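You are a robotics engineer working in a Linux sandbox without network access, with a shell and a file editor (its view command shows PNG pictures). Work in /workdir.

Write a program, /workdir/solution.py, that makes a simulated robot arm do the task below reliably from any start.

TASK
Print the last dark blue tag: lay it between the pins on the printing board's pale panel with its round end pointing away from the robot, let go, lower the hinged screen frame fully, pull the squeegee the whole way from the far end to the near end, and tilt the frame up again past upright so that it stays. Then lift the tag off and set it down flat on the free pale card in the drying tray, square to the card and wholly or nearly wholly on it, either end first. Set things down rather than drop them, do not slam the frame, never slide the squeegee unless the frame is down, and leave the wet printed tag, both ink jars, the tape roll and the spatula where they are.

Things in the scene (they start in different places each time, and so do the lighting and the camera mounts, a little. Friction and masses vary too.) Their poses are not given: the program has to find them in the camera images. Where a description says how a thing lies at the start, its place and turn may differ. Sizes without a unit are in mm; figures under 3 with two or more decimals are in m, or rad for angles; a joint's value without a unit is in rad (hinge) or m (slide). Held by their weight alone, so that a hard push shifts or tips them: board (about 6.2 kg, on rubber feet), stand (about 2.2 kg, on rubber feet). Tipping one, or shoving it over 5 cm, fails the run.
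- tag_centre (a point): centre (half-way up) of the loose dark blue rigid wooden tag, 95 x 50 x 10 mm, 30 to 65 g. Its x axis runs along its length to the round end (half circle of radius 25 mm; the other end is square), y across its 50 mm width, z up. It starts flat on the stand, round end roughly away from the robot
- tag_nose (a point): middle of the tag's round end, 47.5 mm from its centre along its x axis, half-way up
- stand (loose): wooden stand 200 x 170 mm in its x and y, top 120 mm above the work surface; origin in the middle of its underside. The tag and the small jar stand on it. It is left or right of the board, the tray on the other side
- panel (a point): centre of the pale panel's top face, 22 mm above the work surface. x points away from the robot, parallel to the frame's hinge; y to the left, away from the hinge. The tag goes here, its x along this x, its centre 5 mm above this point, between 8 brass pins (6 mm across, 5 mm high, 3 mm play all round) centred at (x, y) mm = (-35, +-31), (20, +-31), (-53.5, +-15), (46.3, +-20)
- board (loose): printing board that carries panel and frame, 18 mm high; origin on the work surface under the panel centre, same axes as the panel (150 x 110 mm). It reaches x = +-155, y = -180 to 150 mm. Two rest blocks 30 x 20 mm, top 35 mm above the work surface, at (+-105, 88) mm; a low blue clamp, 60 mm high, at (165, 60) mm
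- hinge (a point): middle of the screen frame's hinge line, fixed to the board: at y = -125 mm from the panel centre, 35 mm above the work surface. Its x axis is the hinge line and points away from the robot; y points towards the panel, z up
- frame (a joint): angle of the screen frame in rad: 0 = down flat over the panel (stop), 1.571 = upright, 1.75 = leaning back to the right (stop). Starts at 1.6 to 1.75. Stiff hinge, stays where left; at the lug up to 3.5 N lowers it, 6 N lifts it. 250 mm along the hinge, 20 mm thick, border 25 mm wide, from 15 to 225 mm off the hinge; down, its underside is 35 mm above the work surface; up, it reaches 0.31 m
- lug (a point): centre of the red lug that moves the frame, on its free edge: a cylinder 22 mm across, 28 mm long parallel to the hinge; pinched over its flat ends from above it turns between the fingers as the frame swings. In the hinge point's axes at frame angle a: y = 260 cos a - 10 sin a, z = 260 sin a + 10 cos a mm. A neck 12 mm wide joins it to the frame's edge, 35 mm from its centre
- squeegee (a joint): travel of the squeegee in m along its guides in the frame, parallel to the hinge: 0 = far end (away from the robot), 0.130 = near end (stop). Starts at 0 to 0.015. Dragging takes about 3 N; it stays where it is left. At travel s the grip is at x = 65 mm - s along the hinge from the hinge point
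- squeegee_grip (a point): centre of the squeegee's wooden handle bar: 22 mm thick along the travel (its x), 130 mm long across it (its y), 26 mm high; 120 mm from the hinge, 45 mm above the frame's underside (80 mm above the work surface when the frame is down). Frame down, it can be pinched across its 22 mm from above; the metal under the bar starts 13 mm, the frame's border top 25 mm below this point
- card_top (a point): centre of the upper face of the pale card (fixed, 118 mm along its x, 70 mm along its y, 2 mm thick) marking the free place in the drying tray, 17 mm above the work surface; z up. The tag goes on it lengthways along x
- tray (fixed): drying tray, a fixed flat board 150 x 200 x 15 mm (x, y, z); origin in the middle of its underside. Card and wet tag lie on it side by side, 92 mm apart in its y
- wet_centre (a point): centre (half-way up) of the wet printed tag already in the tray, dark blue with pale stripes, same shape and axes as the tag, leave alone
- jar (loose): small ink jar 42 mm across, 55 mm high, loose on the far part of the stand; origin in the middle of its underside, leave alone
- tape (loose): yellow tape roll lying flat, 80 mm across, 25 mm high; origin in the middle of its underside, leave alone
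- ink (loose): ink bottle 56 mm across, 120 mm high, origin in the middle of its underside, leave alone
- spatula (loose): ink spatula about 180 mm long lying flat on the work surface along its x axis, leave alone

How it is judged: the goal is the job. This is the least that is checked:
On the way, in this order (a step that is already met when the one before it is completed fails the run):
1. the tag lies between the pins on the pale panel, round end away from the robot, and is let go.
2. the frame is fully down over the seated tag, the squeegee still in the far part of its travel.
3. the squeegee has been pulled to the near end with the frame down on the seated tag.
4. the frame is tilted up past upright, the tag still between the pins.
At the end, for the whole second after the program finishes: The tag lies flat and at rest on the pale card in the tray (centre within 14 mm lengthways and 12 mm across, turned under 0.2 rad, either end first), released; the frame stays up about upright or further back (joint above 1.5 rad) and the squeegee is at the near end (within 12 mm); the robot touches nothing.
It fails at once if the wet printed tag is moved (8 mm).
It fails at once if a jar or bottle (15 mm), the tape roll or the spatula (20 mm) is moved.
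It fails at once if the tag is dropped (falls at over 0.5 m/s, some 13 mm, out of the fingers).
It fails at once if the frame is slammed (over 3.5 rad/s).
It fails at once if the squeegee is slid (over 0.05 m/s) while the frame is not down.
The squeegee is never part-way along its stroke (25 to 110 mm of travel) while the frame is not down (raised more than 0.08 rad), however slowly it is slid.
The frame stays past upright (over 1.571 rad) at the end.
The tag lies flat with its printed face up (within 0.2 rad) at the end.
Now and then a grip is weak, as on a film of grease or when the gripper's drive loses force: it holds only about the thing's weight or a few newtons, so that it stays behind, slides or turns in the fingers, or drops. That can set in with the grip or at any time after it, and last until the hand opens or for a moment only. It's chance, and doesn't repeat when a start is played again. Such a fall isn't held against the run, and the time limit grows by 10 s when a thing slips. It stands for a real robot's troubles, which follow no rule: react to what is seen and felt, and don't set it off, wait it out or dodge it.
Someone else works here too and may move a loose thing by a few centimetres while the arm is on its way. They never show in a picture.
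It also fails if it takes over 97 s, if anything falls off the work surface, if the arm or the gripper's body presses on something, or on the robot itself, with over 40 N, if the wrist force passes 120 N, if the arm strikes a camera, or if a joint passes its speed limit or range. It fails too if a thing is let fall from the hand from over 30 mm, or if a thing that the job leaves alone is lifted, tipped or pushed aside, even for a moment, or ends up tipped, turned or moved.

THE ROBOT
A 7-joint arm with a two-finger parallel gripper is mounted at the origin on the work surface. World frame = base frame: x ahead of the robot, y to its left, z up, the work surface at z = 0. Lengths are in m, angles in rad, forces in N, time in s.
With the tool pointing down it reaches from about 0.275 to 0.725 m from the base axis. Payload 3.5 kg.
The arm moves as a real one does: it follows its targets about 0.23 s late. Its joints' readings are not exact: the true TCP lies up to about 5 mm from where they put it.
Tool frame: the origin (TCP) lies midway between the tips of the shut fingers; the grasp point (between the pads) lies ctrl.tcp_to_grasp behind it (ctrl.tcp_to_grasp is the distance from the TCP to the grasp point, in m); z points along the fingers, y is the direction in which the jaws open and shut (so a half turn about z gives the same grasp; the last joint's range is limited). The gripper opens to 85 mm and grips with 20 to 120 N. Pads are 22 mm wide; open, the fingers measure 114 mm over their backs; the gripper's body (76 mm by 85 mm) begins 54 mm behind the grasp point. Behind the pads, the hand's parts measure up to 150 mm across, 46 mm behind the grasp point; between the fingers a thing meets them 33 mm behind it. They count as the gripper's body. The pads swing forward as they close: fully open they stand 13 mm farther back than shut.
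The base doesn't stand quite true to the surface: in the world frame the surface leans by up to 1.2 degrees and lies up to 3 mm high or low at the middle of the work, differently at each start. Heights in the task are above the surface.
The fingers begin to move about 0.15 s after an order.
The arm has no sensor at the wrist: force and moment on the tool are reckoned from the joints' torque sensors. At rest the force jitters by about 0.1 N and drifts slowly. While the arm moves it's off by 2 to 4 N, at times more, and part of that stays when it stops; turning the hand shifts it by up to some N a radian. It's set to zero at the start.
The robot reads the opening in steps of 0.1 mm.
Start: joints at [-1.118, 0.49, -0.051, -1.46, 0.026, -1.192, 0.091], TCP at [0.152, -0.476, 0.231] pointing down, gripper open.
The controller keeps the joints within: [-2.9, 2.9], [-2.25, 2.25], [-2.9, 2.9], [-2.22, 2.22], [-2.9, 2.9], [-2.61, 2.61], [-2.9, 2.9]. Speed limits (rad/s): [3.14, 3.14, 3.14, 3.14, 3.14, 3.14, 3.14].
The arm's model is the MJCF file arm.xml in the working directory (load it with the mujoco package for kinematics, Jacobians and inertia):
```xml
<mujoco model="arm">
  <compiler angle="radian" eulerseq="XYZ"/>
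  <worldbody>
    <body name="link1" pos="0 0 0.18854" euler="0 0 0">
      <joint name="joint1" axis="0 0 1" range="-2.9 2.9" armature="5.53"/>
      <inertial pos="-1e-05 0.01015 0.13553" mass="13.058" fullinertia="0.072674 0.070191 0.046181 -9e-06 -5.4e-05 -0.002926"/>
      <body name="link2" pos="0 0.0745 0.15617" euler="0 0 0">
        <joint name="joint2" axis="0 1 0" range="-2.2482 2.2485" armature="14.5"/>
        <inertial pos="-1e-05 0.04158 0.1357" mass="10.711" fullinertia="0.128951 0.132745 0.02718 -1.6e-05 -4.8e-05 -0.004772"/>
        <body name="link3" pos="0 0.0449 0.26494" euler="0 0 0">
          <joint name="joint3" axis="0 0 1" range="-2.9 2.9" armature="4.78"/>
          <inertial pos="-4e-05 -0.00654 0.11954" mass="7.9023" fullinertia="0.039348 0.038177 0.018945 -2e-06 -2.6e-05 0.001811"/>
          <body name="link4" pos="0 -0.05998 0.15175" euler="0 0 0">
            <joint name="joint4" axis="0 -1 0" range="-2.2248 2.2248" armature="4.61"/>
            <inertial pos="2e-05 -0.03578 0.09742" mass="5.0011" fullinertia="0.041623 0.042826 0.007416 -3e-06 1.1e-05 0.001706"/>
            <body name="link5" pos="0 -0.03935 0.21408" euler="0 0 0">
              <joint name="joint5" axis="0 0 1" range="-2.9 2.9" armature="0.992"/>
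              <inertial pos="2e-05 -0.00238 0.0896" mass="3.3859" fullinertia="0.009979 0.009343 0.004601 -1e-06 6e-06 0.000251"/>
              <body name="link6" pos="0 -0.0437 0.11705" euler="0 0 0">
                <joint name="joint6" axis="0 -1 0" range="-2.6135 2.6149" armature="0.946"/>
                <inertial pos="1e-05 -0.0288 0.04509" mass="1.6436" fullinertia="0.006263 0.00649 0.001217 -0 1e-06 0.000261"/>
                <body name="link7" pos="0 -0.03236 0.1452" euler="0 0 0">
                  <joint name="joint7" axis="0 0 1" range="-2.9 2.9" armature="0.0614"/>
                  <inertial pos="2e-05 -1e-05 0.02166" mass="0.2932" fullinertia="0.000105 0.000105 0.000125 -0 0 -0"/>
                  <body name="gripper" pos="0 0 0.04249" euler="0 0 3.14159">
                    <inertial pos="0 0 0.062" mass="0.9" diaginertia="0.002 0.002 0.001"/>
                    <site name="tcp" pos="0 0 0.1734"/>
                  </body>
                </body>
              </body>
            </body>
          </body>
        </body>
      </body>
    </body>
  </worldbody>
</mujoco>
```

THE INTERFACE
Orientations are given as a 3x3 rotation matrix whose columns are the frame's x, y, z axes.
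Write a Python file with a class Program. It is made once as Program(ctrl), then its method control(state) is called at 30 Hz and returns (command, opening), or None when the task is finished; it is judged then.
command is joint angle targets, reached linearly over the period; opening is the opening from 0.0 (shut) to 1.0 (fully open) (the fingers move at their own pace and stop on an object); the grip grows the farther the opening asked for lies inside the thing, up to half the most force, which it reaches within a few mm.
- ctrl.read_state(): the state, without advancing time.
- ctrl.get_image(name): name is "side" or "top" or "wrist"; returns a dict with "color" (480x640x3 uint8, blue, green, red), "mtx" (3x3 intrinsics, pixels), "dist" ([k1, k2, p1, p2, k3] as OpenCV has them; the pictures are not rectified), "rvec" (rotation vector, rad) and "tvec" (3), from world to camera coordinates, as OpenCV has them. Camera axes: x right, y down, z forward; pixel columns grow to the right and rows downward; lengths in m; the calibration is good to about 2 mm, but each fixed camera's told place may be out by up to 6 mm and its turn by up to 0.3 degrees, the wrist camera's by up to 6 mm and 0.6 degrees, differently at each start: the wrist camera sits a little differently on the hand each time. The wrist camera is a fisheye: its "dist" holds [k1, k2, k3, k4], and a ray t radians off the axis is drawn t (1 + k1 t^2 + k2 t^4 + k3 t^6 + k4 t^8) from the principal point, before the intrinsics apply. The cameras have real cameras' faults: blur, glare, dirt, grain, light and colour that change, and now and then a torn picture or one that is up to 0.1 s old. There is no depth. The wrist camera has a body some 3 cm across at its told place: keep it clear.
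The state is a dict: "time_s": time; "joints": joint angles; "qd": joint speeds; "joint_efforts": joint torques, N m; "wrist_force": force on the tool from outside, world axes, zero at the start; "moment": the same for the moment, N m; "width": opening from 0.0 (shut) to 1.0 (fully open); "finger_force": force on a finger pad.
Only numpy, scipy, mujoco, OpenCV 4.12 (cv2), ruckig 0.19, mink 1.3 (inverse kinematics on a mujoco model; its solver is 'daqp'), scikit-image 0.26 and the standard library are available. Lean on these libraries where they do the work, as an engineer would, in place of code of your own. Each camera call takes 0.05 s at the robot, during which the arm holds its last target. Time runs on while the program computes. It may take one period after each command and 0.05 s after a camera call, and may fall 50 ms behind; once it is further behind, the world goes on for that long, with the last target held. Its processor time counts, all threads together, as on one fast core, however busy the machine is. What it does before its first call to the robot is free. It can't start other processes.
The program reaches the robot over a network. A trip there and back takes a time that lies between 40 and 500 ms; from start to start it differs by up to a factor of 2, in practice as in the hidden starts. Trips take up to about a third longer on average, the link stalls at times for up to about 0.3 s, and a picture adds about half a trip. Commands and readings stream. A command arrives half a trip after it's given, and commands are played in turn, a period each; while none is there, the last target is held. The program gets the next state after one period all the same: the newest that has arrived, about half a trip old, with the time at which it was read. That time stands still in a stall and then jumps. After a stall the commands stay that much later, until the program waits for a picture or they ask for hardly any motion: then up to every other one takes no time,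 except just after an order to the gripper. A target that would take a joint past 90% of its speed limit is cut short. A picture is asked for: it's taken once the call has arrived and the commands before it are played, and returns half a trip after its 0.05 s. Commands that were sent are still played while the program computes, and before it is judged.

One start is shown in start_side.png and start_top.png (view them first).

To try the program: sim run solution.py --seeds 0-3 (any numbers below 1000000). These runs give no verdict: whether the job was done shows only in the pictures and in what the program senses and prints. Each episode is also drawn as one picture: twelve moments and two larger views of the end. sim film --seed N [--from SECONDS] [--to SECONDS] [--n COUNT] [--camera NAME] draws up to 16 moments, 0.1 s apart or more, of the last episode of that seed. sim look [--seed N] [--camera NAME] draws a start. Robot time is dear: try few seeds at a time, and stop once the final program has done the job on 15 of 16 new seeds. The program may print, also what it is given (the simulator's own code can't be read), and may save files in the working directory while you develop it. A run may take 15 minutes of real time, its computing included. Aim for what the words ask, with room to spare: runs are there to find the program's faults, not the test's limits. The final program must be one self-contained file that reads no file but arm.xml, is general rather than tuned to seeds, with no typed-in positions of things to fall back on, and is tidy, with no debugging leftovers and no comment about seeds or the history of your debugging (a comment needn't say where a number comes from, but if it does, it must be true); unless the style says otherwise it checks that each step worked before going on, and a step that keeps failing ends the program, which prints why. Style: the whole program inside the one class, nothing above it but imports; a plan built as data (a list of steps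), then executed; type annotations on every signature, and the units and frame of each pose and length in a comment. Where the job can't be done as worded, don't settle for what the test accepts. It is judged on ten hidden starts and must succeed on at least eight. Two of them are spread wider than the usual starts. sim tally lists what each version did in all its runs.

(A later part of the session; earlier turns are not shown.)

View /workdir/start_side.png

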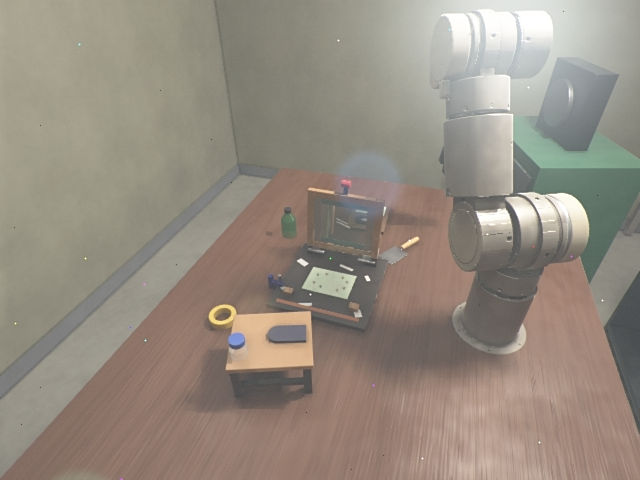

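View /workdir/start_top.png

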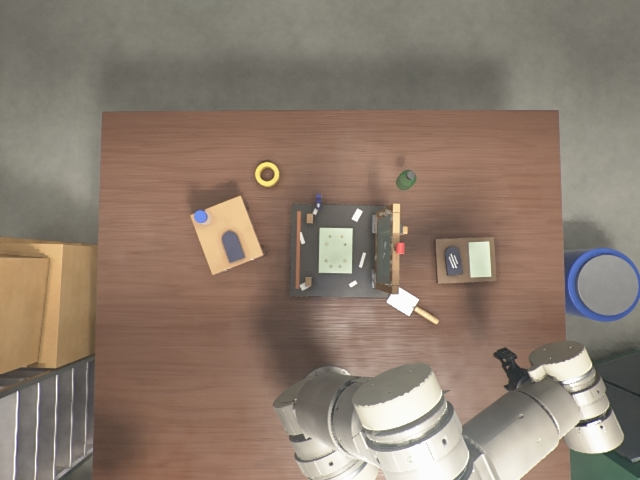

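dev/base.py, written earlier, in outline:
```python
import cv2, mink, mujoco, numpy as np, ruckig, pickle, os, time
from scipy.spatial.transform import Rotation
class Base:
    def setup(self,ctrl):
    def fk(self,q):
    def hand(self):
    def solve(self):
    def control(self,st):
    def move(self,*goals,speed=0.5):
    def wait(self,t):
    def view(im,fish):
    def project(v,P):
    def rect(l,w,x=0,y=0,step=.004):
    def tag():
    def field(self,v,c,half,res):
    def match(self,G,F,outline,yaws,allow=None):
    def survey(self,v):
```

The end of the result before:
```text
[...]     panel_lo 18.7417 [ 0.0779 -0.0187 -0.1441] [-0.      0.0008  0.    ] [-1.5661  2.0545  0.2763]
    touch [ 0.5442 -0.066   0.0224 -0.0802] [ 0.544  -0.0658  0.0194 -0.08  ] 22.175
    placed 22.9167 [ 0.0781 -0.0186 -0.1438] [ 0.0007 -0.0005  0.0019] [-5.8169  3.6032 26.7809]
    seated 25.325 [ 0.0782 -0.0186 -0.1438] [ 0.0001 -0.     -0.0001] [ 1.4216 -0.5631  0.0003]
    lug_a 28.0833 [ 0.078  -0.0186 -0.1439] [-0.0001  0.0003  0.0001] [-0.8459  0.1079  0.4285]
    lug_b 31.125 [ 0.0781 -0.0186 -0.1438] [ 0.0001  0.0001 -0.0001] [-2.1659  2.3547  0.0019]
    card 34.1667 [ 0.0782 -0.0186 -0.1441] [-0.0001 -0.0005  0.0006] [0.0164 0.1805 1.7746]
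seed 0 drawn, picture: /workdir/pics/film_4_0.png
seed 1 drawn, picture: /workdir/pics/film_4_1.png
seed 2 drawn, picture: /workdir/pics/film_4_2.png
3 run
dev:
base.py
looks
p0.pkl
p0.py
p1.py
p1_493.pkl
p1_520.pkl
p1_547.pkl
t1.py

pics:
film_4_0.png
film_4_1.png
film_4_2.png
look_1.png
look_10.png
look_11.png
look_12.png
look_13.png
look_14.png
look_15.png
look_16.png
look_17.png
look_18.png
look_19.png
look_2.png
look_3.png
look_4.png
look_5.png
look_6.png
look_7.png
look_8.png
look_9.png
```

```bash
cd /workdir; cat > dev/t2.py <<'E'
import pickle,cv2,numpy as np
np.set_printoptions(precision=4,suppress=True,linewidth=200)
rows=[]
for f in (493,520,547):
    V,L,_=pickle.load(open(f'dev/p1_{f}.pkl','rb'));V={v['label']:v for v in V}
    rows.append(V); print(V['start']['mtx'].ravel(),V['start']['dist'],V['start']['R'].ravel())
for n,ls in (('m',['tag_hi','tag_lo','held','panel_hi']),('f',['panel_lo','seated','lug_a','lug_b'])):
    cv2.imwrite(f'/tmp/{n}.png',np.vstack([np.hstack([V[l]['color'] for V in rows]) for l in ls]))
for st,t,o,q in L[::2]:
    if 7.4<st['time_s']<13.5: print(round(st['time_s'],2),round(t[2],4),round(o*85,1),round(st['width']*85,1),round(st['finger_force'],1),st['wrist_force'].round(1))
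E
python dev/t2.py; python -c "import matplotlib"
```

View /tmp/m.png

View /tmp/f.png

```text
[237.05   0.   319.5    0.   237.6  239.5    0.     0.     1.  ] [0.3497 0.0012 0.     0.    ] [-0.9528 -0.2886 -0.0944 -0.3037  0.9033  0.3029 -0.0022  0.3173 -0.9483]
[237.05   0.   319.5    0.   237.6  239.5    0.     0.     1.  ] [0.3497 0.0012 0.     0.    ] [-0.9529 -0.2882 -0.0943 -0.3033  0.9035  0.3029 -0.0021  0.3172 -0.9483]
[237.05   0.   319.5    0.   237.6  239.5    0.     0.     1.  ] [0.3497 0.0012 0.     0.    ] [-0.9528 -0.2887 -0.0944 -0.3037  0.9033  0.3029 -0.0022  0.3173 -0.9483]
7.47 0.1228 68.0 68.0 0.0 [0.1 0.7 2.1]
7.53 0.1224 68.0 68.0 0.0 [0.3 0.4 2.1]
7.6 0.122 68.0 68.0 0.0 [0.  0.7 2. ]
7.67 0.1216 68.0 68.0 0.0 [0.1 0.7 2. ]
7.73 0.1212 68.0 68.0 0.0 [0.2 0.5 1.9]
7.8 0.1208 68.0 68.0 0.0 [0.1 0.7 1.8]
7.87 0.1204 68.0 68.0 0.0 [0.1 0.7 1.8]
7.93 0.12 68.0 68.0 0.0 [0.1 0.5 2. ]
8.0 0.1196 68.0 68.0 0.0 [0.3 0.4 1.9]
8.07 0.1192 68.0 68.0 0.0 [0.2 0.8 2. ]
8.13 0.1188 68.0 68.0 0.0 [0.1 0.7 2.1]
8.19 0.1184 68.0 68.0 0.0 [0.3 0.7 1.8]
8.26 0.118 68.0 68.0 0.0 [0.1 0.7 1.9]
8.33 0.1176 68.0 68.0 0.0 [0.1 0.6 1.8]
8.4 0.1172 68.0 68.0 1.8 [-0.8  0.4  5.5]
8.47 0.1168 68.0 68.0 3.4 [-1.9 -0.1  8.7]
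8.53 0.1176 68.0 68.0 5.3 [-3.7 -0.4 12.6]
8.6 0.1176 68.0 68.0 7.2 [-4.8 -1.2 16.3]
8.67 0.1176 68.0 68.0 8.3 [-5.5 -1.5 18.6]
8.73 0.1176 68.0 68.0 8.2 [-5.6 -1.4 18.2]
8.79 0.1176 68.0 68.0 8.2 [-5.5 -1.4 18.4]
8.87 0.1176 68.0 68.0 8.2 [-5.5 -1.4 18.4]
8.93 0.1176 68.0 68.0 8.2 [-5.4 -1.4 18.3]
9.0 0.1176 68.0 68.0 8.2 [-5.4 -1.4 18.2]
9.07 0.1176 68.0 68.0 8.2 [-5.5 -1.6 18.3]
9.27 0.1177 68.0 68.0 8.2 [-5.5 -1.4 18.4]
9.33 0.1192 68.0 68.0 8.2 [-5.6 -1.5 18.2]
9.4 0.1222 68.0 68.0 8.2 [-5.5 -1.4 18.3]
9.47 0.124 68.0 68.0 8.2 [-5.6 -1.4 18.3]
9.53 0.1241 68.0 68.0 7.7 [-4.1 -0.7 17.4]
9.6 0.1241 59.2 68.0 2.9 [1.5 2.1 7.4]
9.62 0.1241 58.7 68.0 1.0 [2.6 2.8 3.7]
9.73 0.1241 58.2 68.0 0.0 [0.5 0.7 0.5]
9.8 0.1241 57.7 61.0 0.0 [0.3 0.7 0. ]
9.87 0.1241 57.2 59.2 0.0 [ 0.1  0.7 -0.2]
9.93 0.1241 56.7 59.1 0.0 [-0.1  0.3 -0.7]
10.0 0.1241 56.2 58.6 0.0 [-0.1  0.3 -0.8]
10.07 0.1241 55.7 58.1 0.0 [-0.1  0.2 -0.9]
10.13 0.1241 55.2 57.6 0.0 [-0.1  0.2 -0.9]
10.19 0.1241 54.7 57.1 0.0 [-0.1  0.2 -1. ]
10.27 0.1241 54.1 56.6 0.0 [-0.   0.2 -1.1]
10.33 0.1241 53.6 56.1 0.0 [-0.1  0.3 -1. ]
10.4 0.1241 53.1 55.5 0.0 [-0.2  0.2 -1.1]
10.47 0.1241 52.6 55.0 0.0 [-0.2  0.1 -1. ]
10.53 0.1241 52.1 54.5 0.4 [ 0.1  0.9 -0.6]
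10.6 0.1241 51.6 54.0 0.5 [-0.1  0.9 -0.1]
10.67 0.1241 51.1 53.5 0.7 [0.3 1.3 0.2]
10.73 0.1241 50.6 53.0 0.8 [0.3 1.6 0.6]
10.8 0.1241 50.1 52.5 0.9 [0.4 1.7 1.2]
10.87 0.1241 49.6 52.0 1.1 [0.4 1.9 1.3]
10.93 0.1241 49.0 51.5 0.9 [0.5 1.4 0.9]
11.0 0.1241 48.5 51.0 0.8 [1.1 1.7 0.7]
11.06 0.1241 48.0 50.5 1.1 [1.  2.  1.2]
11.13 0.1241 47.5 49.9 1.9 [0.8 1.6 2.5]
11.2 0.1241 47.0 49.6 9.6 [0.2 1.4 3.3]
11.27 0.1241 46.5 49.2 19.0 [0.  1.6 5.2]
11.33 0.1241 46.0 48.9 29.1 [-0.5  1.5  6.8]
11.4 0.1241 45.5 48.5 39.3 [-0.8  1.3  7.5]
11.46 0.1241 45.0 48.3 48.2 [-1.1  1.4  8.7]
11.53 0.1241 44.5 47.9 59.6 [-1.   1.1  7.3]
11.6 0.1241 43.9 47.9 60.3 [-0.9  1.3  7.8]
11.67 0.1241 43.4 47.9 60.3 [-0.8  1.2  7.7]
11.73 0.1241 42.9 47.9 60.3 [-0.8  1.2  7.5]
11.8 0.1241 42.4 47.9 60.3 [-0.9  1.5  7.5]
11.87 0.1241 41.9 47.9 60.3 [-0.6  1.4  7.6]
11.93 0.1241 41.4 47.9 60.3 [-0.7  1.4  7.6]
12.0 0.1241 40.9 47.9 60.3 [-0.6  1.3  7.6]
12.07 0.1241 40.4 47.9 60.3 [-0.8  1.2  7.5]
12.13 0.1241 39.9 47.9 60.3 [-0.8  1.3  7.5]
12.2 0.1241 39.4 47.9 60.3 [-0.9  1.4  7.6]
12.27 0.1241 38.8 47.9 60.3 [-0.6  1.3  7.7]
12.33 0.1241 38.3 47.9 60.3 [-0.7  1.3  7.5]
12.4 0.1246 38.3 47.9 60.3 [-0.7  1.2  7.6]
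12.47 0.128 38.3 47.9 60.3 [-0.7  1.2  7.6]
12.53 0.1361 38.3 47.9 60.3 [-0.8  1.3  7.6]
12.6 0.1464 38.3 47.9 60.3 [-0.8  1.2  7.5]
12.67 0.1561 38.3 47.9 60.7 [-0.2  1.2  5. ]
12.73 0.1622 38.3 47.9 61.7 [ 0.6  0.1 -1.9]
12.8 0.164 38.3 47.9 61.7 [ 0.5  0.3 -2.8]
12.87 0.1641 38.3 47.9 61.7 [-0.3  0.  -2.3]
12.93 0.1641 38.3 47.9 61.7 [-0.2 -0.8 -2.1]
13.0 0.1641 38.3 47.9 61.7 [ 0.2 -0.  -1.6]
13.07 0.1641 38.3 47.9 61.7 [ 0.7  0.4 -1.9]
13.13 0.1641 38.3 47.9 61.7 [ 0.3  0.1 -1.8]
13.2 0.1641 38.3 47.9 61.7 [ 0.1  0.2 -2.1]
13.27 0.1641 38.3 47.9 61.7 [ 0.1  0.2 -2. ]
13.33 0.1641 38.3 47.9 61.7 [ 0.2  0.2 -2. ]
13.4 0.1641 38.3 47.9 61.7 [ 0.2  0.1 -1.8]
13.47 0.1641 38.3 47.9 61.7 [-0.   0.1 -2.1]
Traceback (most recent call last):
  File "<string>", line 1, in <module>
    import matplotlib
ModuleNotFoundError: No module named 'matplotlib'
```

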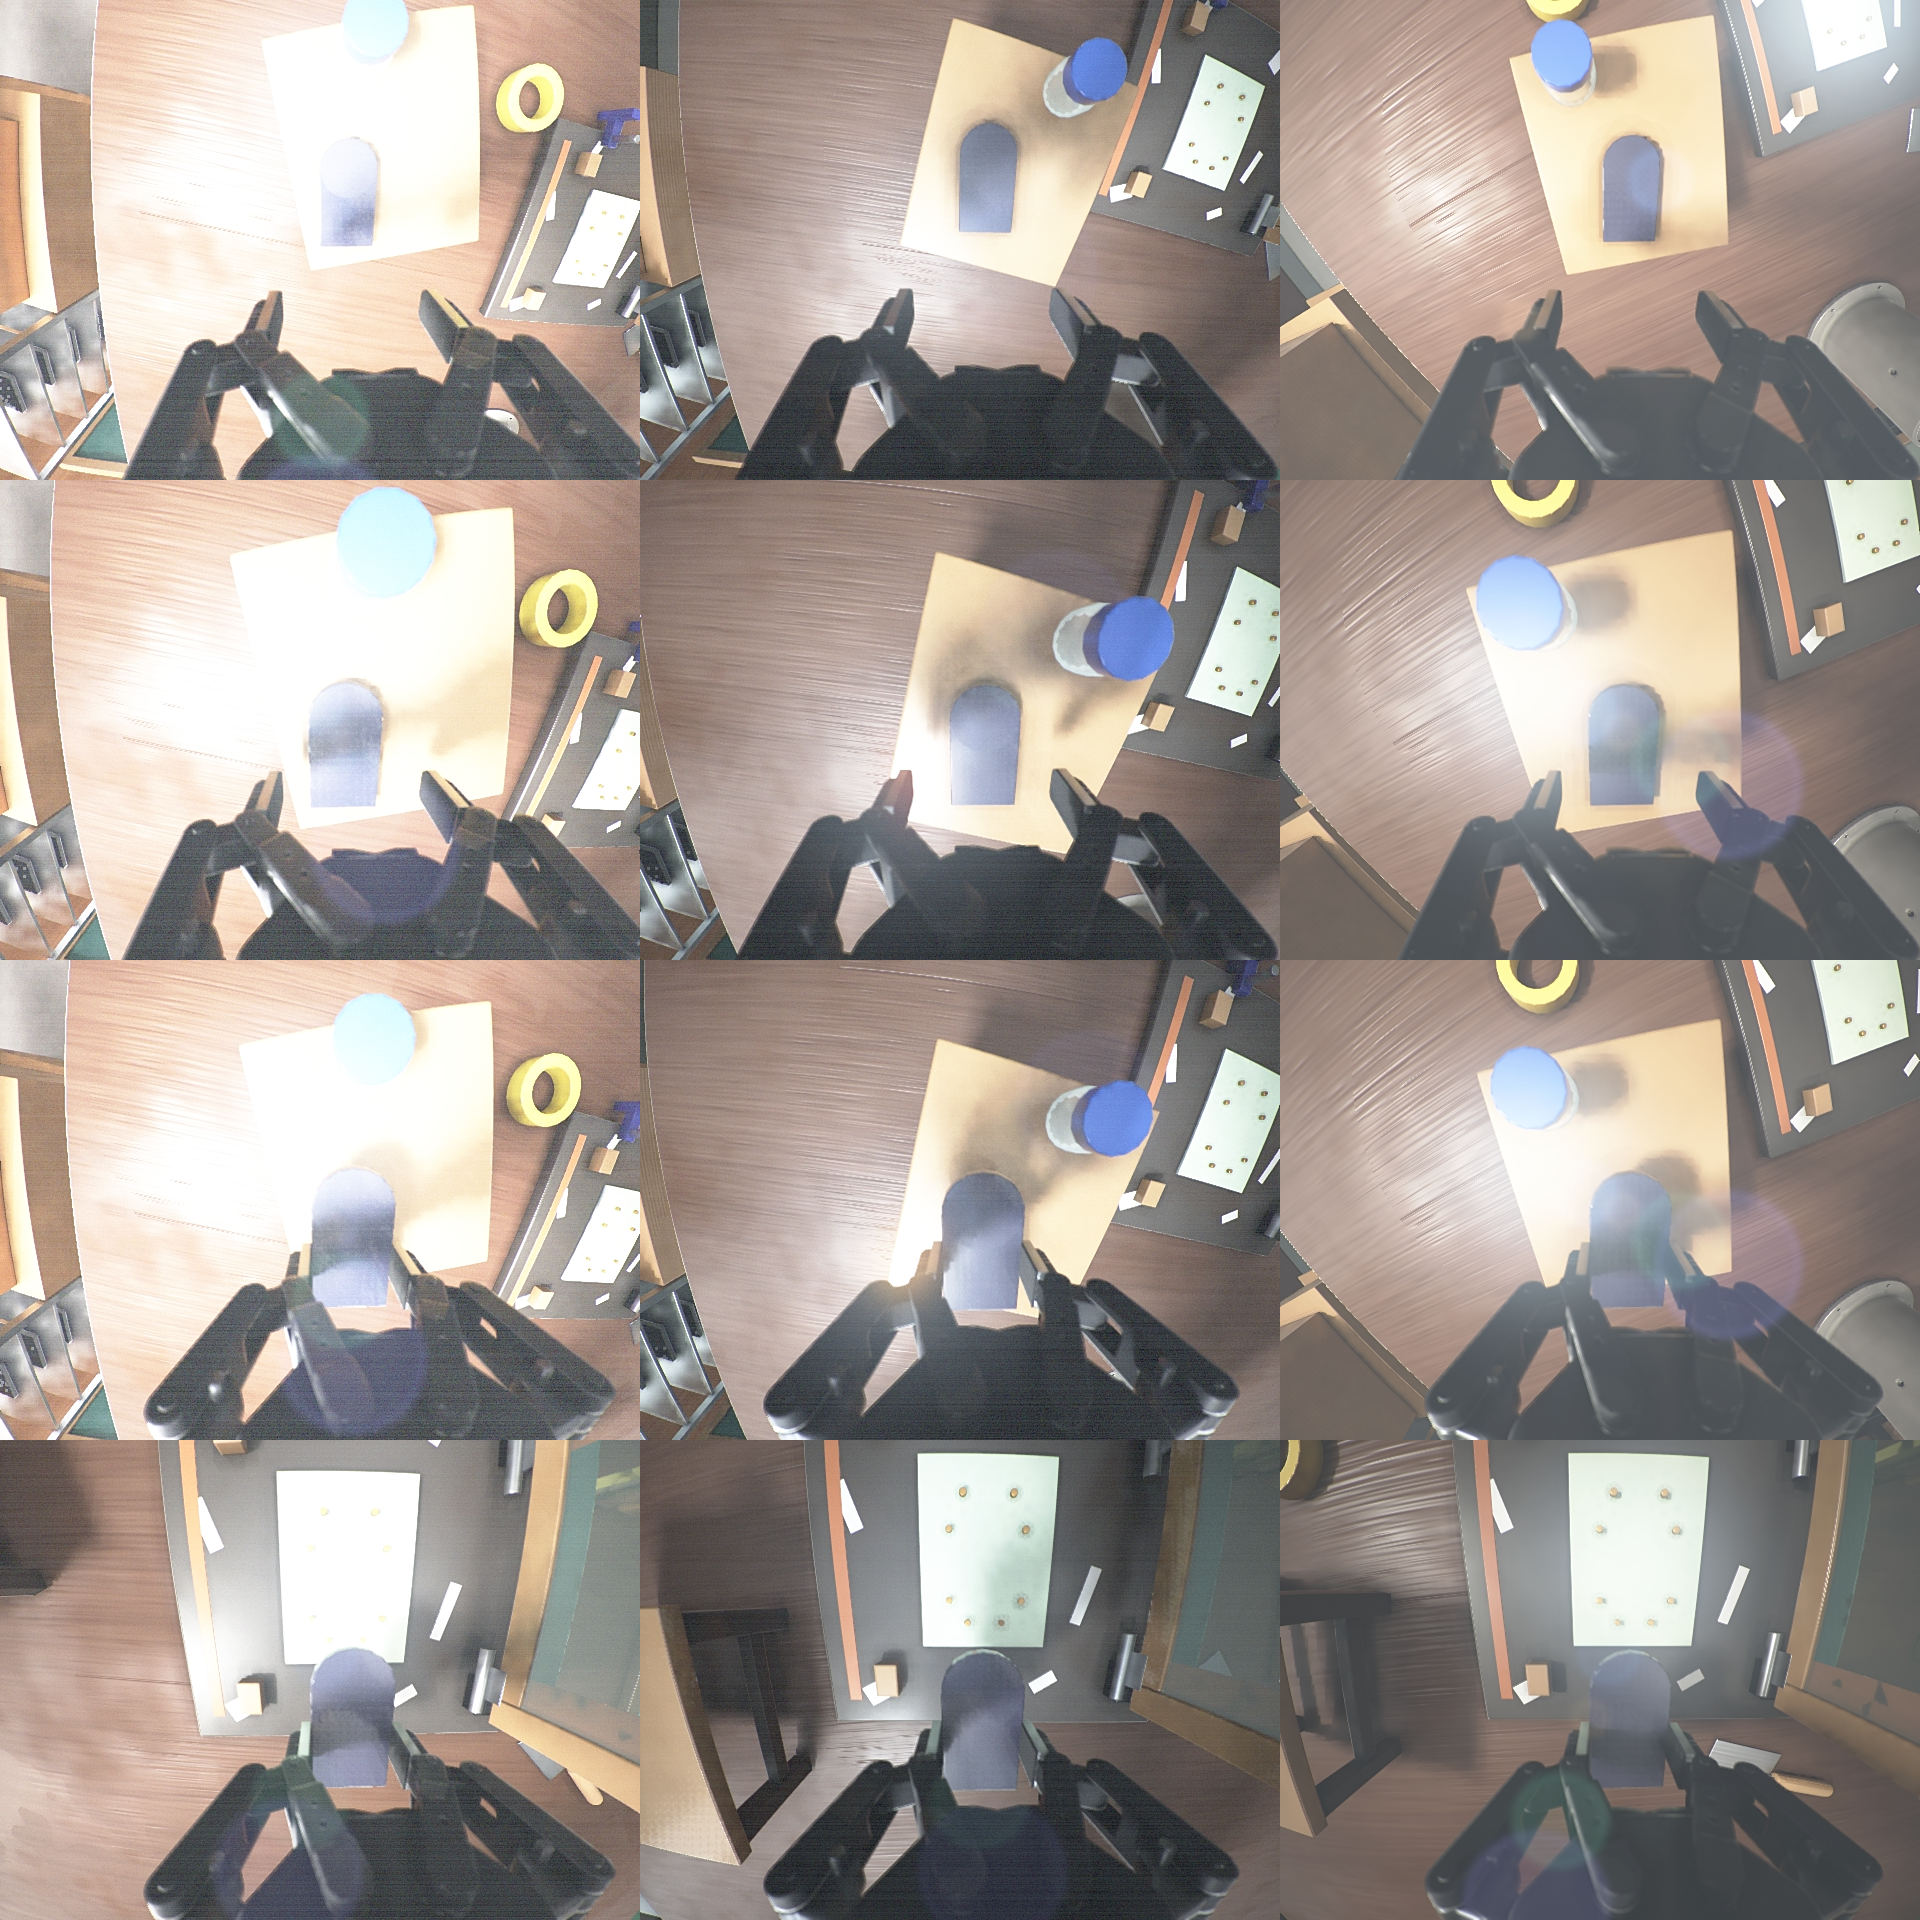

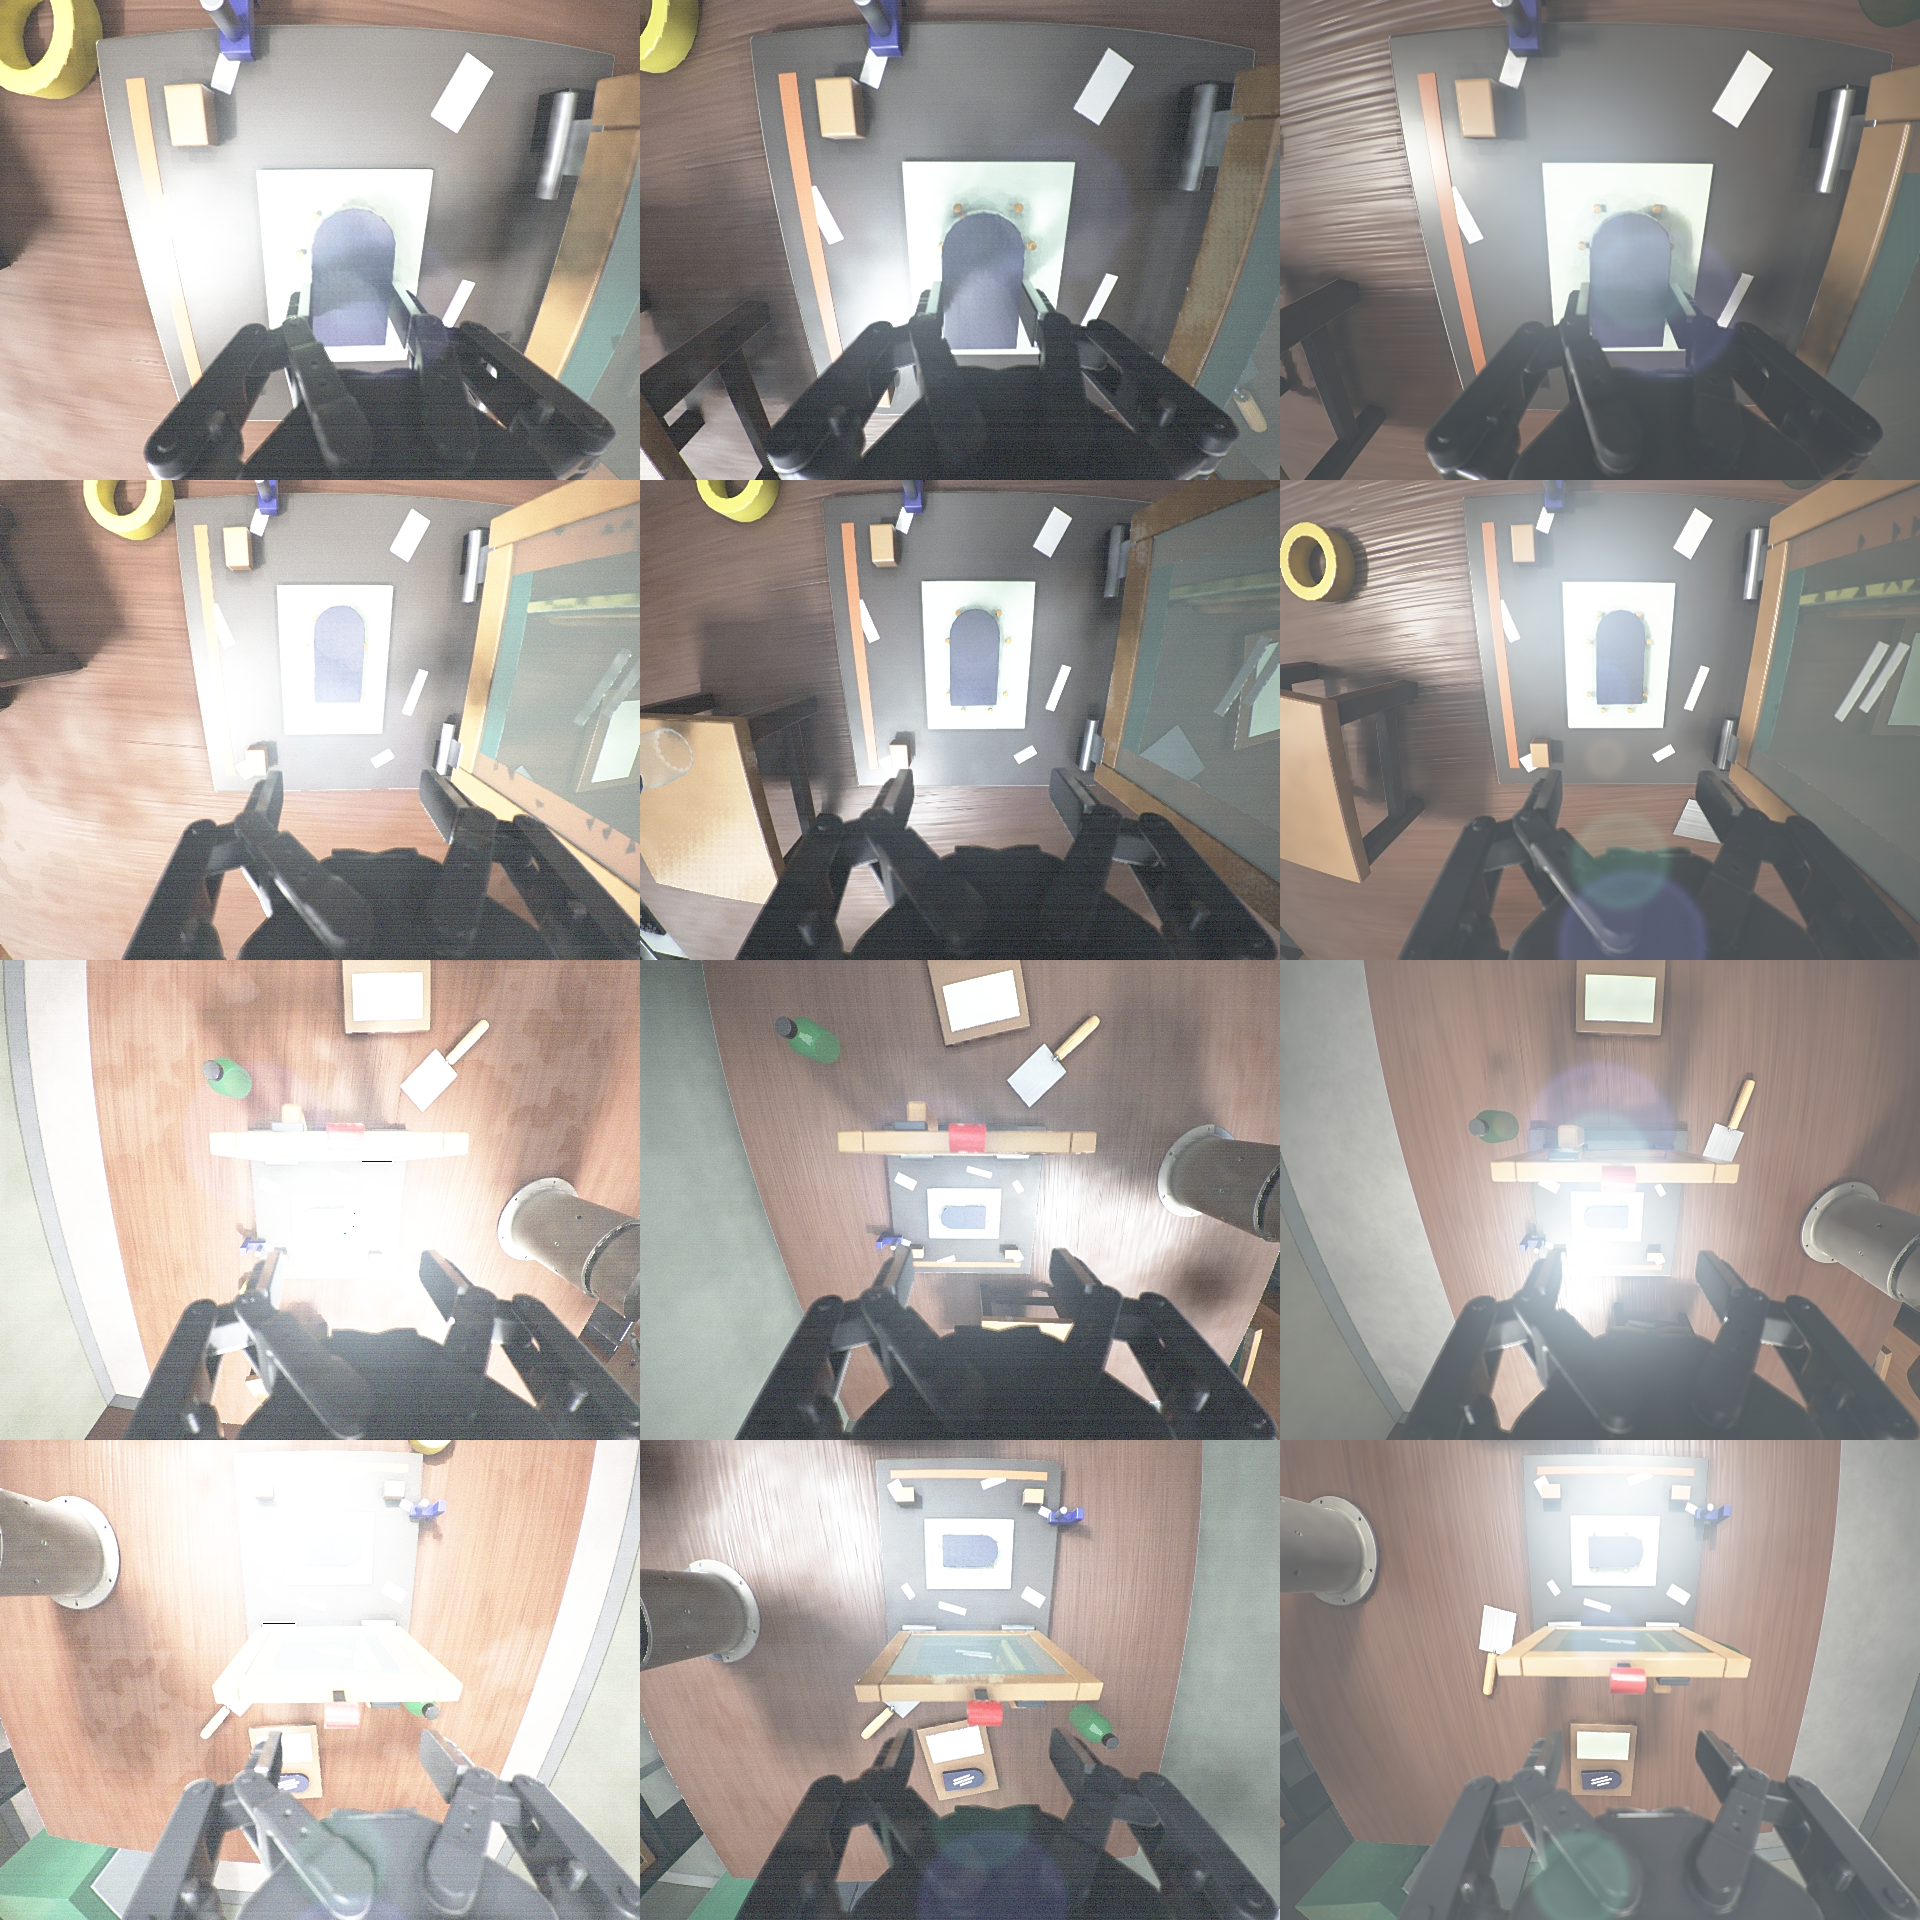

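```bash
cd /workdir; for s in $(seq 0 23); do p=$(sim look --seed $s --camera wrist | sed 's/picture: //'); mv $p dev/looks/wrist_$s.png; done
cat > dev/t3.py <<'E'
import sys;sys.path.insert(0,'dev')
from base import *
from scipy.optimize import least_squares
from scipy.ndimage import gaussian_filter1d
np.set_printoptions(precision=1,suppress=True,linewidth=200)
B=Base();B.model=mujoco.MjModel.from_xml_path('arm.xml');B.data=mujoco.MjData(B.model)
def chain(c,step):
    out=[]
    c=np.array(c,float)
    for a,b in zip(c[:-1],c[1:]):
        L=np.linalg.norm(b-a);n=max(1,round(L/step));p=a+np.outer((np.arange(n)+.5)/n,b-a);out.append(np.stack([p,p+(b-a)/L*.001],1))
    return np.vstack(out)
def rect(l,w,c=(0,0,0),step=.004): return chain([(l/2,w/2,0),(-l/2,w/2,0),(-l/2,-w/2,0),(l/2,-w/2,0),(l/2,w/2,0)],step)+c
TAG=chain([(-.0475,.025,0),(-.0475,-.025,0)]+[(.0225+.025*np.cos(a),.025*np.sin(a),0) for a in np.linspace(-np.pi/2,np.pi/2,25)]+[(-.0475,.025,0)],.003)
def tf(p,e): return e@Rotation.from_euler('ZYX',np.r_[p[3:],0,0][:3]).as_matrix().T+p[:3]
def tagsil(p,v):
    e=tf(p,TAG);n=np.cross(e[:,1]-e[:,0],[0,0,1]);far=((v['eye']-e[:,0])*n).sum(1)<0
    return tf(p,TAG+far[:,None,None]*np.array([0,0,.01]))
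def fit(views,model,x0,sig,reach=(6,3,2)):
    x0=np.array(x0,float);sig=np.array(sig);u=np.zeros(len(x0)+1)
    for r in reach:
        obs=[]
        for v in views:
            uv=B.project(v,model(x0+u[:-1]*sig,v));t=uv[:,1]-uv[:,0];t/=np.linalg.norm(t,axis=1,keepdims=True);n=t[:,::-1]*[-1,1];uv=uv[:,0]
            s=np.arange(-r-2,r+2.01,.25)
            prof=sum(cv2.remap(v['color'].astype(np.float32),(uv[:,None]+k*t[:,None]+s[None,:,None]*n[:,None]).astype(np.float32),None,cv2.INTER_LINEAR,borderMode=cv2.BORDER_REPLICATE) for k in(-1.5,-.5,.5,1.5))/4
            g=np.linalg.norm(gaussian_filter1d(prof,2.5,axis=1,order=1,mode='nearest'),axis=2)*4
            peak=np.zeros_like(g,bool);peak[:,1:-1]=(g[:,1:-1]>=g[:,2:])&(g[:,1:-1]>g[:,:-2])
            sc=g*peak*np.exp(-.5*(s/r)**2)*(abs(s)<=r);k=sc.argmax(1);w=np.clip((sc.max(1)-3)/12,0,1)
            vis=(uv>3).all(1)&(uv<[636,v.get('rows',476)]).all(1)
            obs.append((uv+s[k,None]*n,n,w*vis,vis))
        def miss(u): return np.concatenate([((B.project(v,model(x0+u[:-1]*sig,v)[:,0])-o[0])*o[1]).sum(1) for v,o in zip(views,obs)])+u[-1]*.5
        w=np.concatenate([o[2] for o in obs])
        def res(u):
            m=miss(u);return np.r_[.5*w*m/np.sqrt(1+(m/(r/2))**2),u]
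        u=least_squares(res,u,method='lm',max_nfev=60,ftol=1e-4).x
    return x0+u[:-1]*sig,((abs(miss(u))<1)&(w>.15)).sum()/sum(o[3].sum() for o in obs),u[-1]*.5
tip=-.0132
f=[(.011,.05,tip-.007),(.011,.05,tip),(.011,.0425,tip),(-.011,.0425,tip),(-.011,.0425,tip-.03)]
FING=np.vstack([chain(f,.0015),chain(np.array(f[::-1])*[1,-1,1],.0015)])
def handview(v):
    R,p=B.fk(v['q']);return dict(v,R=R.T@v['R'],eye=R.T@(v['eye']-p))
def calib(v):
    return max((fit([handview(v)],lambda p,v:FING-p,[x,y,0],[.004]*3) for x in(-.003,0,.003) for y in (-.003,.003)),key=lambda r:r[1])
def draw(v,e,box,k=4):
    im=cv2.resize(v['color'],None,fx=k,fy=k,interpolation=cv2.INTER_CUBIC)
    for u in B.project(v,e[:,0]): cv2.circle(im,tuple(np.rint((u+.5)*k-.5).astype(int)),1,(0,0,255),-1)
    return im[box[0]*k:box[1]*k,box[2]*k:box[3]*k]
if __name__=='__main__':
  ims=[];O=[]
  V,L,P=pickle.load(open(f'dev/p1_493.pkl','rb'))
  for i in range(24):
    v=dict(V[0],color=cv2.imread(f'dev/looks/wrist_{i}.png'));o,q,b=calib(v);print(i,o*1e3,round(q,2),round(b,2));O.append(o);ims.append(draw(handview(v),FING-o,(270,365,245,450),3))
  print(np.mean(O,0)*1e3,np.std(O,0)*1e3)
  cv2.imwrite('/tmp/m.png',np.vstack([np.hstack(ims[i:i+3]) for i in range(0,12,3)]))
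  for f,zt,zp in((493,.1236,.0299),(520,.1171,.0275),(547,.1188,.0224)):
    V,L,P=pickle.load(open(f'dev/p1_{f}.pkl','rb'));V={v['label']:v for v in V};O=[]
    for l in('start','tag_hi','tag_lo','seated','lug_a','card'):
        o,q,b=calib(V[l]);print(f,l,o*1e3,round(q,2),round(b,2));O.append(o)
    o=np.median(O,0)
    for v in V.values():
        if v['fish']: v['eye']=v['eye']+B.fk(v['q'])[0]@o
    print('touch stand',(zt+.0073+.0005)*1e3,'panel',(zp+.0005+.0031-.001)*1e3)
    for ls in(['tag_hi'],['tag_lo'],['touched'],['tag_hi','tag_lo']):
        t0=time.time();p,q,b=fit([V[l] for l in ls],tagsil,P['t']-[0,0,.005,0],[.01,.01,.01,.1]);print(ls,p*1e3,round(q,2),round(b,2),round(time.time()-t0,3))
    for l in('held','panel_hi','panel_lo','placed'):
        R,h=B.fk(V[l]['q']);h=np.r_[h,np.arctan2(R[1,0],R[0,0])]
        p,q,b=fit([V[l]],lambda p,v:tagsil(np.r_[tf(h,p[:3]),h[3]+p[3],p[4]],v),[.003,0,.002,0,0],[.01,.002,.004,.01,.1]);print(l,p*1e3,round(q,2),round(b,2))
    for ls in(['panel_hi'],['panel_lo'],['placed'],['seated'],['panel_hi','panel_lo']):
        p,q,b=fit([dict(V[l],rows=290) for l in ls],lambda p,v:tf(p,rect(.15,.11)),P['b'],[.01,.01,.01,.1]);print(ls,p*1e3,round(q,2),round(b,2),end=' | ')
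        p,q,b=fit([dict(V[l],rows=290) for l in ls],lambda p,v,E=np.vstack([rect(.15,.11),rect(.31,.33,(0,-.015,-.004),.012)]):tf(p,E),np.r_[p,0,0],[.01,.01,.01,.1,.02,.02]);print(p*1e3,round(q,2),round(b,2))
    p,q,b=fit([V['seated']],tagsil,p[:4],[.01,.01,.002,.1]);print('seated tag',p*1e3,q,b)
E
python dev/t3.py
```

View /tmp/m.png

```text
0 [ 3.5 -1.3  2. ] 0.6 0.01
1 [4.  4.7 1.7] 0.8 0.04
2 [5.4 0.1 1.1] 0.78 -0.06
3 [0.4 0.7 3.8] 0.81 -0.16
4 [-3.5  3.2  1.8] 0.64 -0.03
5 [-2.6 -0.4 -1.6] 0.8 -0.26
6 [ 5.1 -3.5  0.3] 0.78 -0.12
7 [1.3 2.5 2.2] 0.82 -0.29
8 [3.7 3.2 3. ] 0.86 -0.31
9 [ 1.4 -1.5  2. ] 0.79 -0.13
10 [ 5.2  4.4 -1.8] 0.79 -0.0
11 [ 6.6 -0.6  0.2] 0.83 -0.24
12 [0.3 1.5 3.8] 0.84 -0.31
13 [ 2.1 -2.   3.8] 0.84 -0.36
14 [ 4.5 -0.5  1.8] 0.87 -0.29
15 [0.9 6.6 4.5] 0.81 -0.16
16 [5.  2.  4.5] 0.83 -0.23
17 [-2.1  2.1  4.9] 0.83 -0.12
18 [ 8.  -1.7  1.6] 0.51 0.07
19 [3.4 4.2 1.3] 0.84 -0.09
20 [1.3 0.7 3.3] 0.81 -0.29
21 [-1.1  0.8  3.1] 0.78 -0.07
22 [ 3.   0.  -0.2] 0.87 -0.13
23 [3.3 0.5 6.6] 0.86 -0.44
[2.5 1.1 2.2] [2.9 2.4 2. ]
493 start [ 3.5 -1.3  1.9] 0.6 -0.01
493 tag_hi [ 3.6 -1.   2.9] 0.7 -0.1
493 tag_lo [ 3.8 -0.8  3.7] 0.74 -0.11
493 seated [ 3.1 -1.3  2.4] 0.83 -0.01
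493 lug_a [ 5.2 -1.9  1.7] 0.53 -0.06
493 card [ 4.6 -1.3  3. ] 0.81 -0.3
touch stand 131.39999999999998 panel 32.5
['tag_hi'] [479.  448.7 121.4 222.9] 0.78 -0.08 0.03
['tag_lo'] [478.9 449.9 126.3 229.9] 0.9 0.05 0.022
['touched'] [478.9 449.9 127.  222.3] 0.86 0.05 0.059
['tag_hi', 'tag_lo'] [480.4 450.5 128.6 229.9] 0.77 -0.44 0.126
held [ 4.  -0.1 -0.1 -0.  10.5] 0.45 -0.12
panel_hi [ 8.3 -0.2 -0.2  1.4 -0.3] 0.72 -0.07
panel_lo [  7.1  -0.    4.8   3.  165.2] 0.55 0.01
placed [ 7.8  0.  -0.1 -0.4 -6.5] 0.63 -0.14
['panel_hi'] [491.   25.3  28.7  82.4] 0.9 0.05 | [490.7  25.6  29.7  84.2  -3.1 -18.2] 0.86 -0.25
['panel_lo'] [492.3  20.8  19.6  84.1] 0.69 -0.01 | [492.3  22.5  23.8  83.9  -2.9  12.1] 0.6 -0.02
['placed'] [492.3  20.6  19.7  84.5] 0.7 -0.01 | [492.3  22.4  23.9  84.1  -3.4  13.4] 0.6 -0.02
['seated'] [491.2  25.1  30.6  83.3] 1.0 0.14 | [491.5  25.   28.1  81.2  21.8   3.7] 0.84 0.57
['panel_hi', 'panel_lo'] [491.7  25.   27.1  83.2] 0.91 0.53 | [491.7  25.2  28.1  83.    8.6  -5.8] 0.78 0.29
seated tag [501.4  21.5  27.1  74.7] 0.9885057471264368 -0.4028777016962276
520 start [4.3 4.6 1.5] 0.81 -0.07
520 tag_hi [2.9 4.9 1.8] 0.74 -0.02
520 tag_lo [2.5 5.4 3.9] 0.69 -0.02
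520 seated [2.6 4.9 2. ] 0.72 0.01
520 lug_a [3.6 5.1 2.5] 0.67 -0.15
520 card [3.4 4.7 2.4] 0.8 -0.35
touch stand 124.89999999999999 panel 30.099999999999998
['tag_hi'] [404.8 352.7 122.5 135.4] 1.0 0.04 0.024
['tag_lo'] [403.8 352.7 122.4 135.2] 0.79 0.1 0.04
['touched'] [404.2 353.3 123.2 143.1] 0.86 0.08 0.037
['tag_hi', 'tag_lo'] [404.7 353.  123.8 135.4] 0.91 -0.13 0.047
held [ 5.3 -0.   0.2 -0.4  1. ] 0.75 -0.1
panel_hi [  5.6   0.3   1.3   2.4 -22.7] 0.75 0.01
panel_lo [ 4.5  0.1  1.  -2.6 51.4] 0.69 -0.13
placed [  5.2  -0.1  -0.3   2.2 -31.5] 0.82 -0.04
['panel_hi'] [522.2  43.7  23.8 -85.6] 1.0 0.15 | [522.4  43.9  23.7 -87.3   4.5 -14.8] 0.88 0.15
['panel_lo'] [523.1  45.1  19.3 -89.6] 0.68 0.0 | [522.6  43.8  24.3 -89.1  28.1  -8.7] 0.86 0.43
['placed'] [523.   45.2  19.5 -90. ] 0.69 0.0 | [522.7  43.9  24.5 -90.1  28.4  -9.7] 0.84 0.38
['seated'] [522.   43.4  26.2 -87.1] 1.0 0.07 | [522.5  43.2  23.7 -89.   25.7  -9.6] 0.82 0.49
['panel_hi', 'panel_lo'] [522.4  43.6  22.9 -85.8] 0.98 0.56 | [522.7  43.7  23.4 -86.7  13.9 -11.3] 0.81 0.38
seated tag [524.4  46.7  23.6 -93.4] 1.0 -0.012675689177964421
547 start [5.2 0.2 1.2] 0.76 0.01
547 tag_hi [6.4 0.3 1.3] 0.86 -0.11
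547 tag_lo [6.5 0.4 1.7] 0.82 -0.25
547 seated [6.4 0.2 1.1] 0.84 -0.12
547 lug_a [5.6 0.2 1.2] 0.77 -0.09
547 card [6.6 0.2 1.5] 0.88 -0.21
touch stand 126.6 panel 24.999999999999996
['tag_hi'] [ 451.4  287.9  134.4 -465.7] 0.87 0.22 0.032
['tag_lo'] [ 448.4  290.6  134.6 -467.9] 0.55 0.12 0.053
['touched'] [ 449.5  290.5  132.3 -471.8] 0.54 0.01 0.034
['tag_hi', 'tag_lo'] [ 451.8  288.4  135.6 -477.8] 0.69 0.14 0.062
held [ 5.8  0.  -0.3  0.3 19.3] 0.33 -0.11
panel_hi [ 6.7  0.7  0.6  1.3 43. ] 0.43 -0.05
panel_lo [ 7.   0.2 -0.1 -1.9  6.8] 0.74 -0.07
placed [ 7.   0.4  1.4 -3.   7.9] 0.52 -0.05
['panel_hi'] [552.2 -65.8  23.2 -83.2] 1.0 -0.06 | [552.2 -65.9  22.3 -82.4  -6.8  -6.6] 0.87 0.13
['panel_lo'] [547.1 -64.3  23.2 -82.8] 0.61 0.01 | [550.7 -64.3  22.8 -86.7   3.6 -12.7] 0.6 0.06
['placed'] [547.2 -64.1  23.  -82.3] 0.58 0.0 | [544.8 -63.6  22.9 -85.7   5.1 -10.6] 0.41 0.04
['seated'] [552.4 -66.2  24.2 -83.5] 1.0 0.01 | [552.5 -66.1  22.6 -83.6   2.8 -19. ] 0.81 0.25
['panel_hi', 'panel_lo'] [552.5 -65.8  22.4 -82.1] 0.79 0.22 | [552.5 -65.8  21.9 -81.7  -3.8  -7.7] 0.65 0.24
seated tag [554.3 -68.9  21.2 -70.3] 0.9770114942528736 -0.19413559804653388
```

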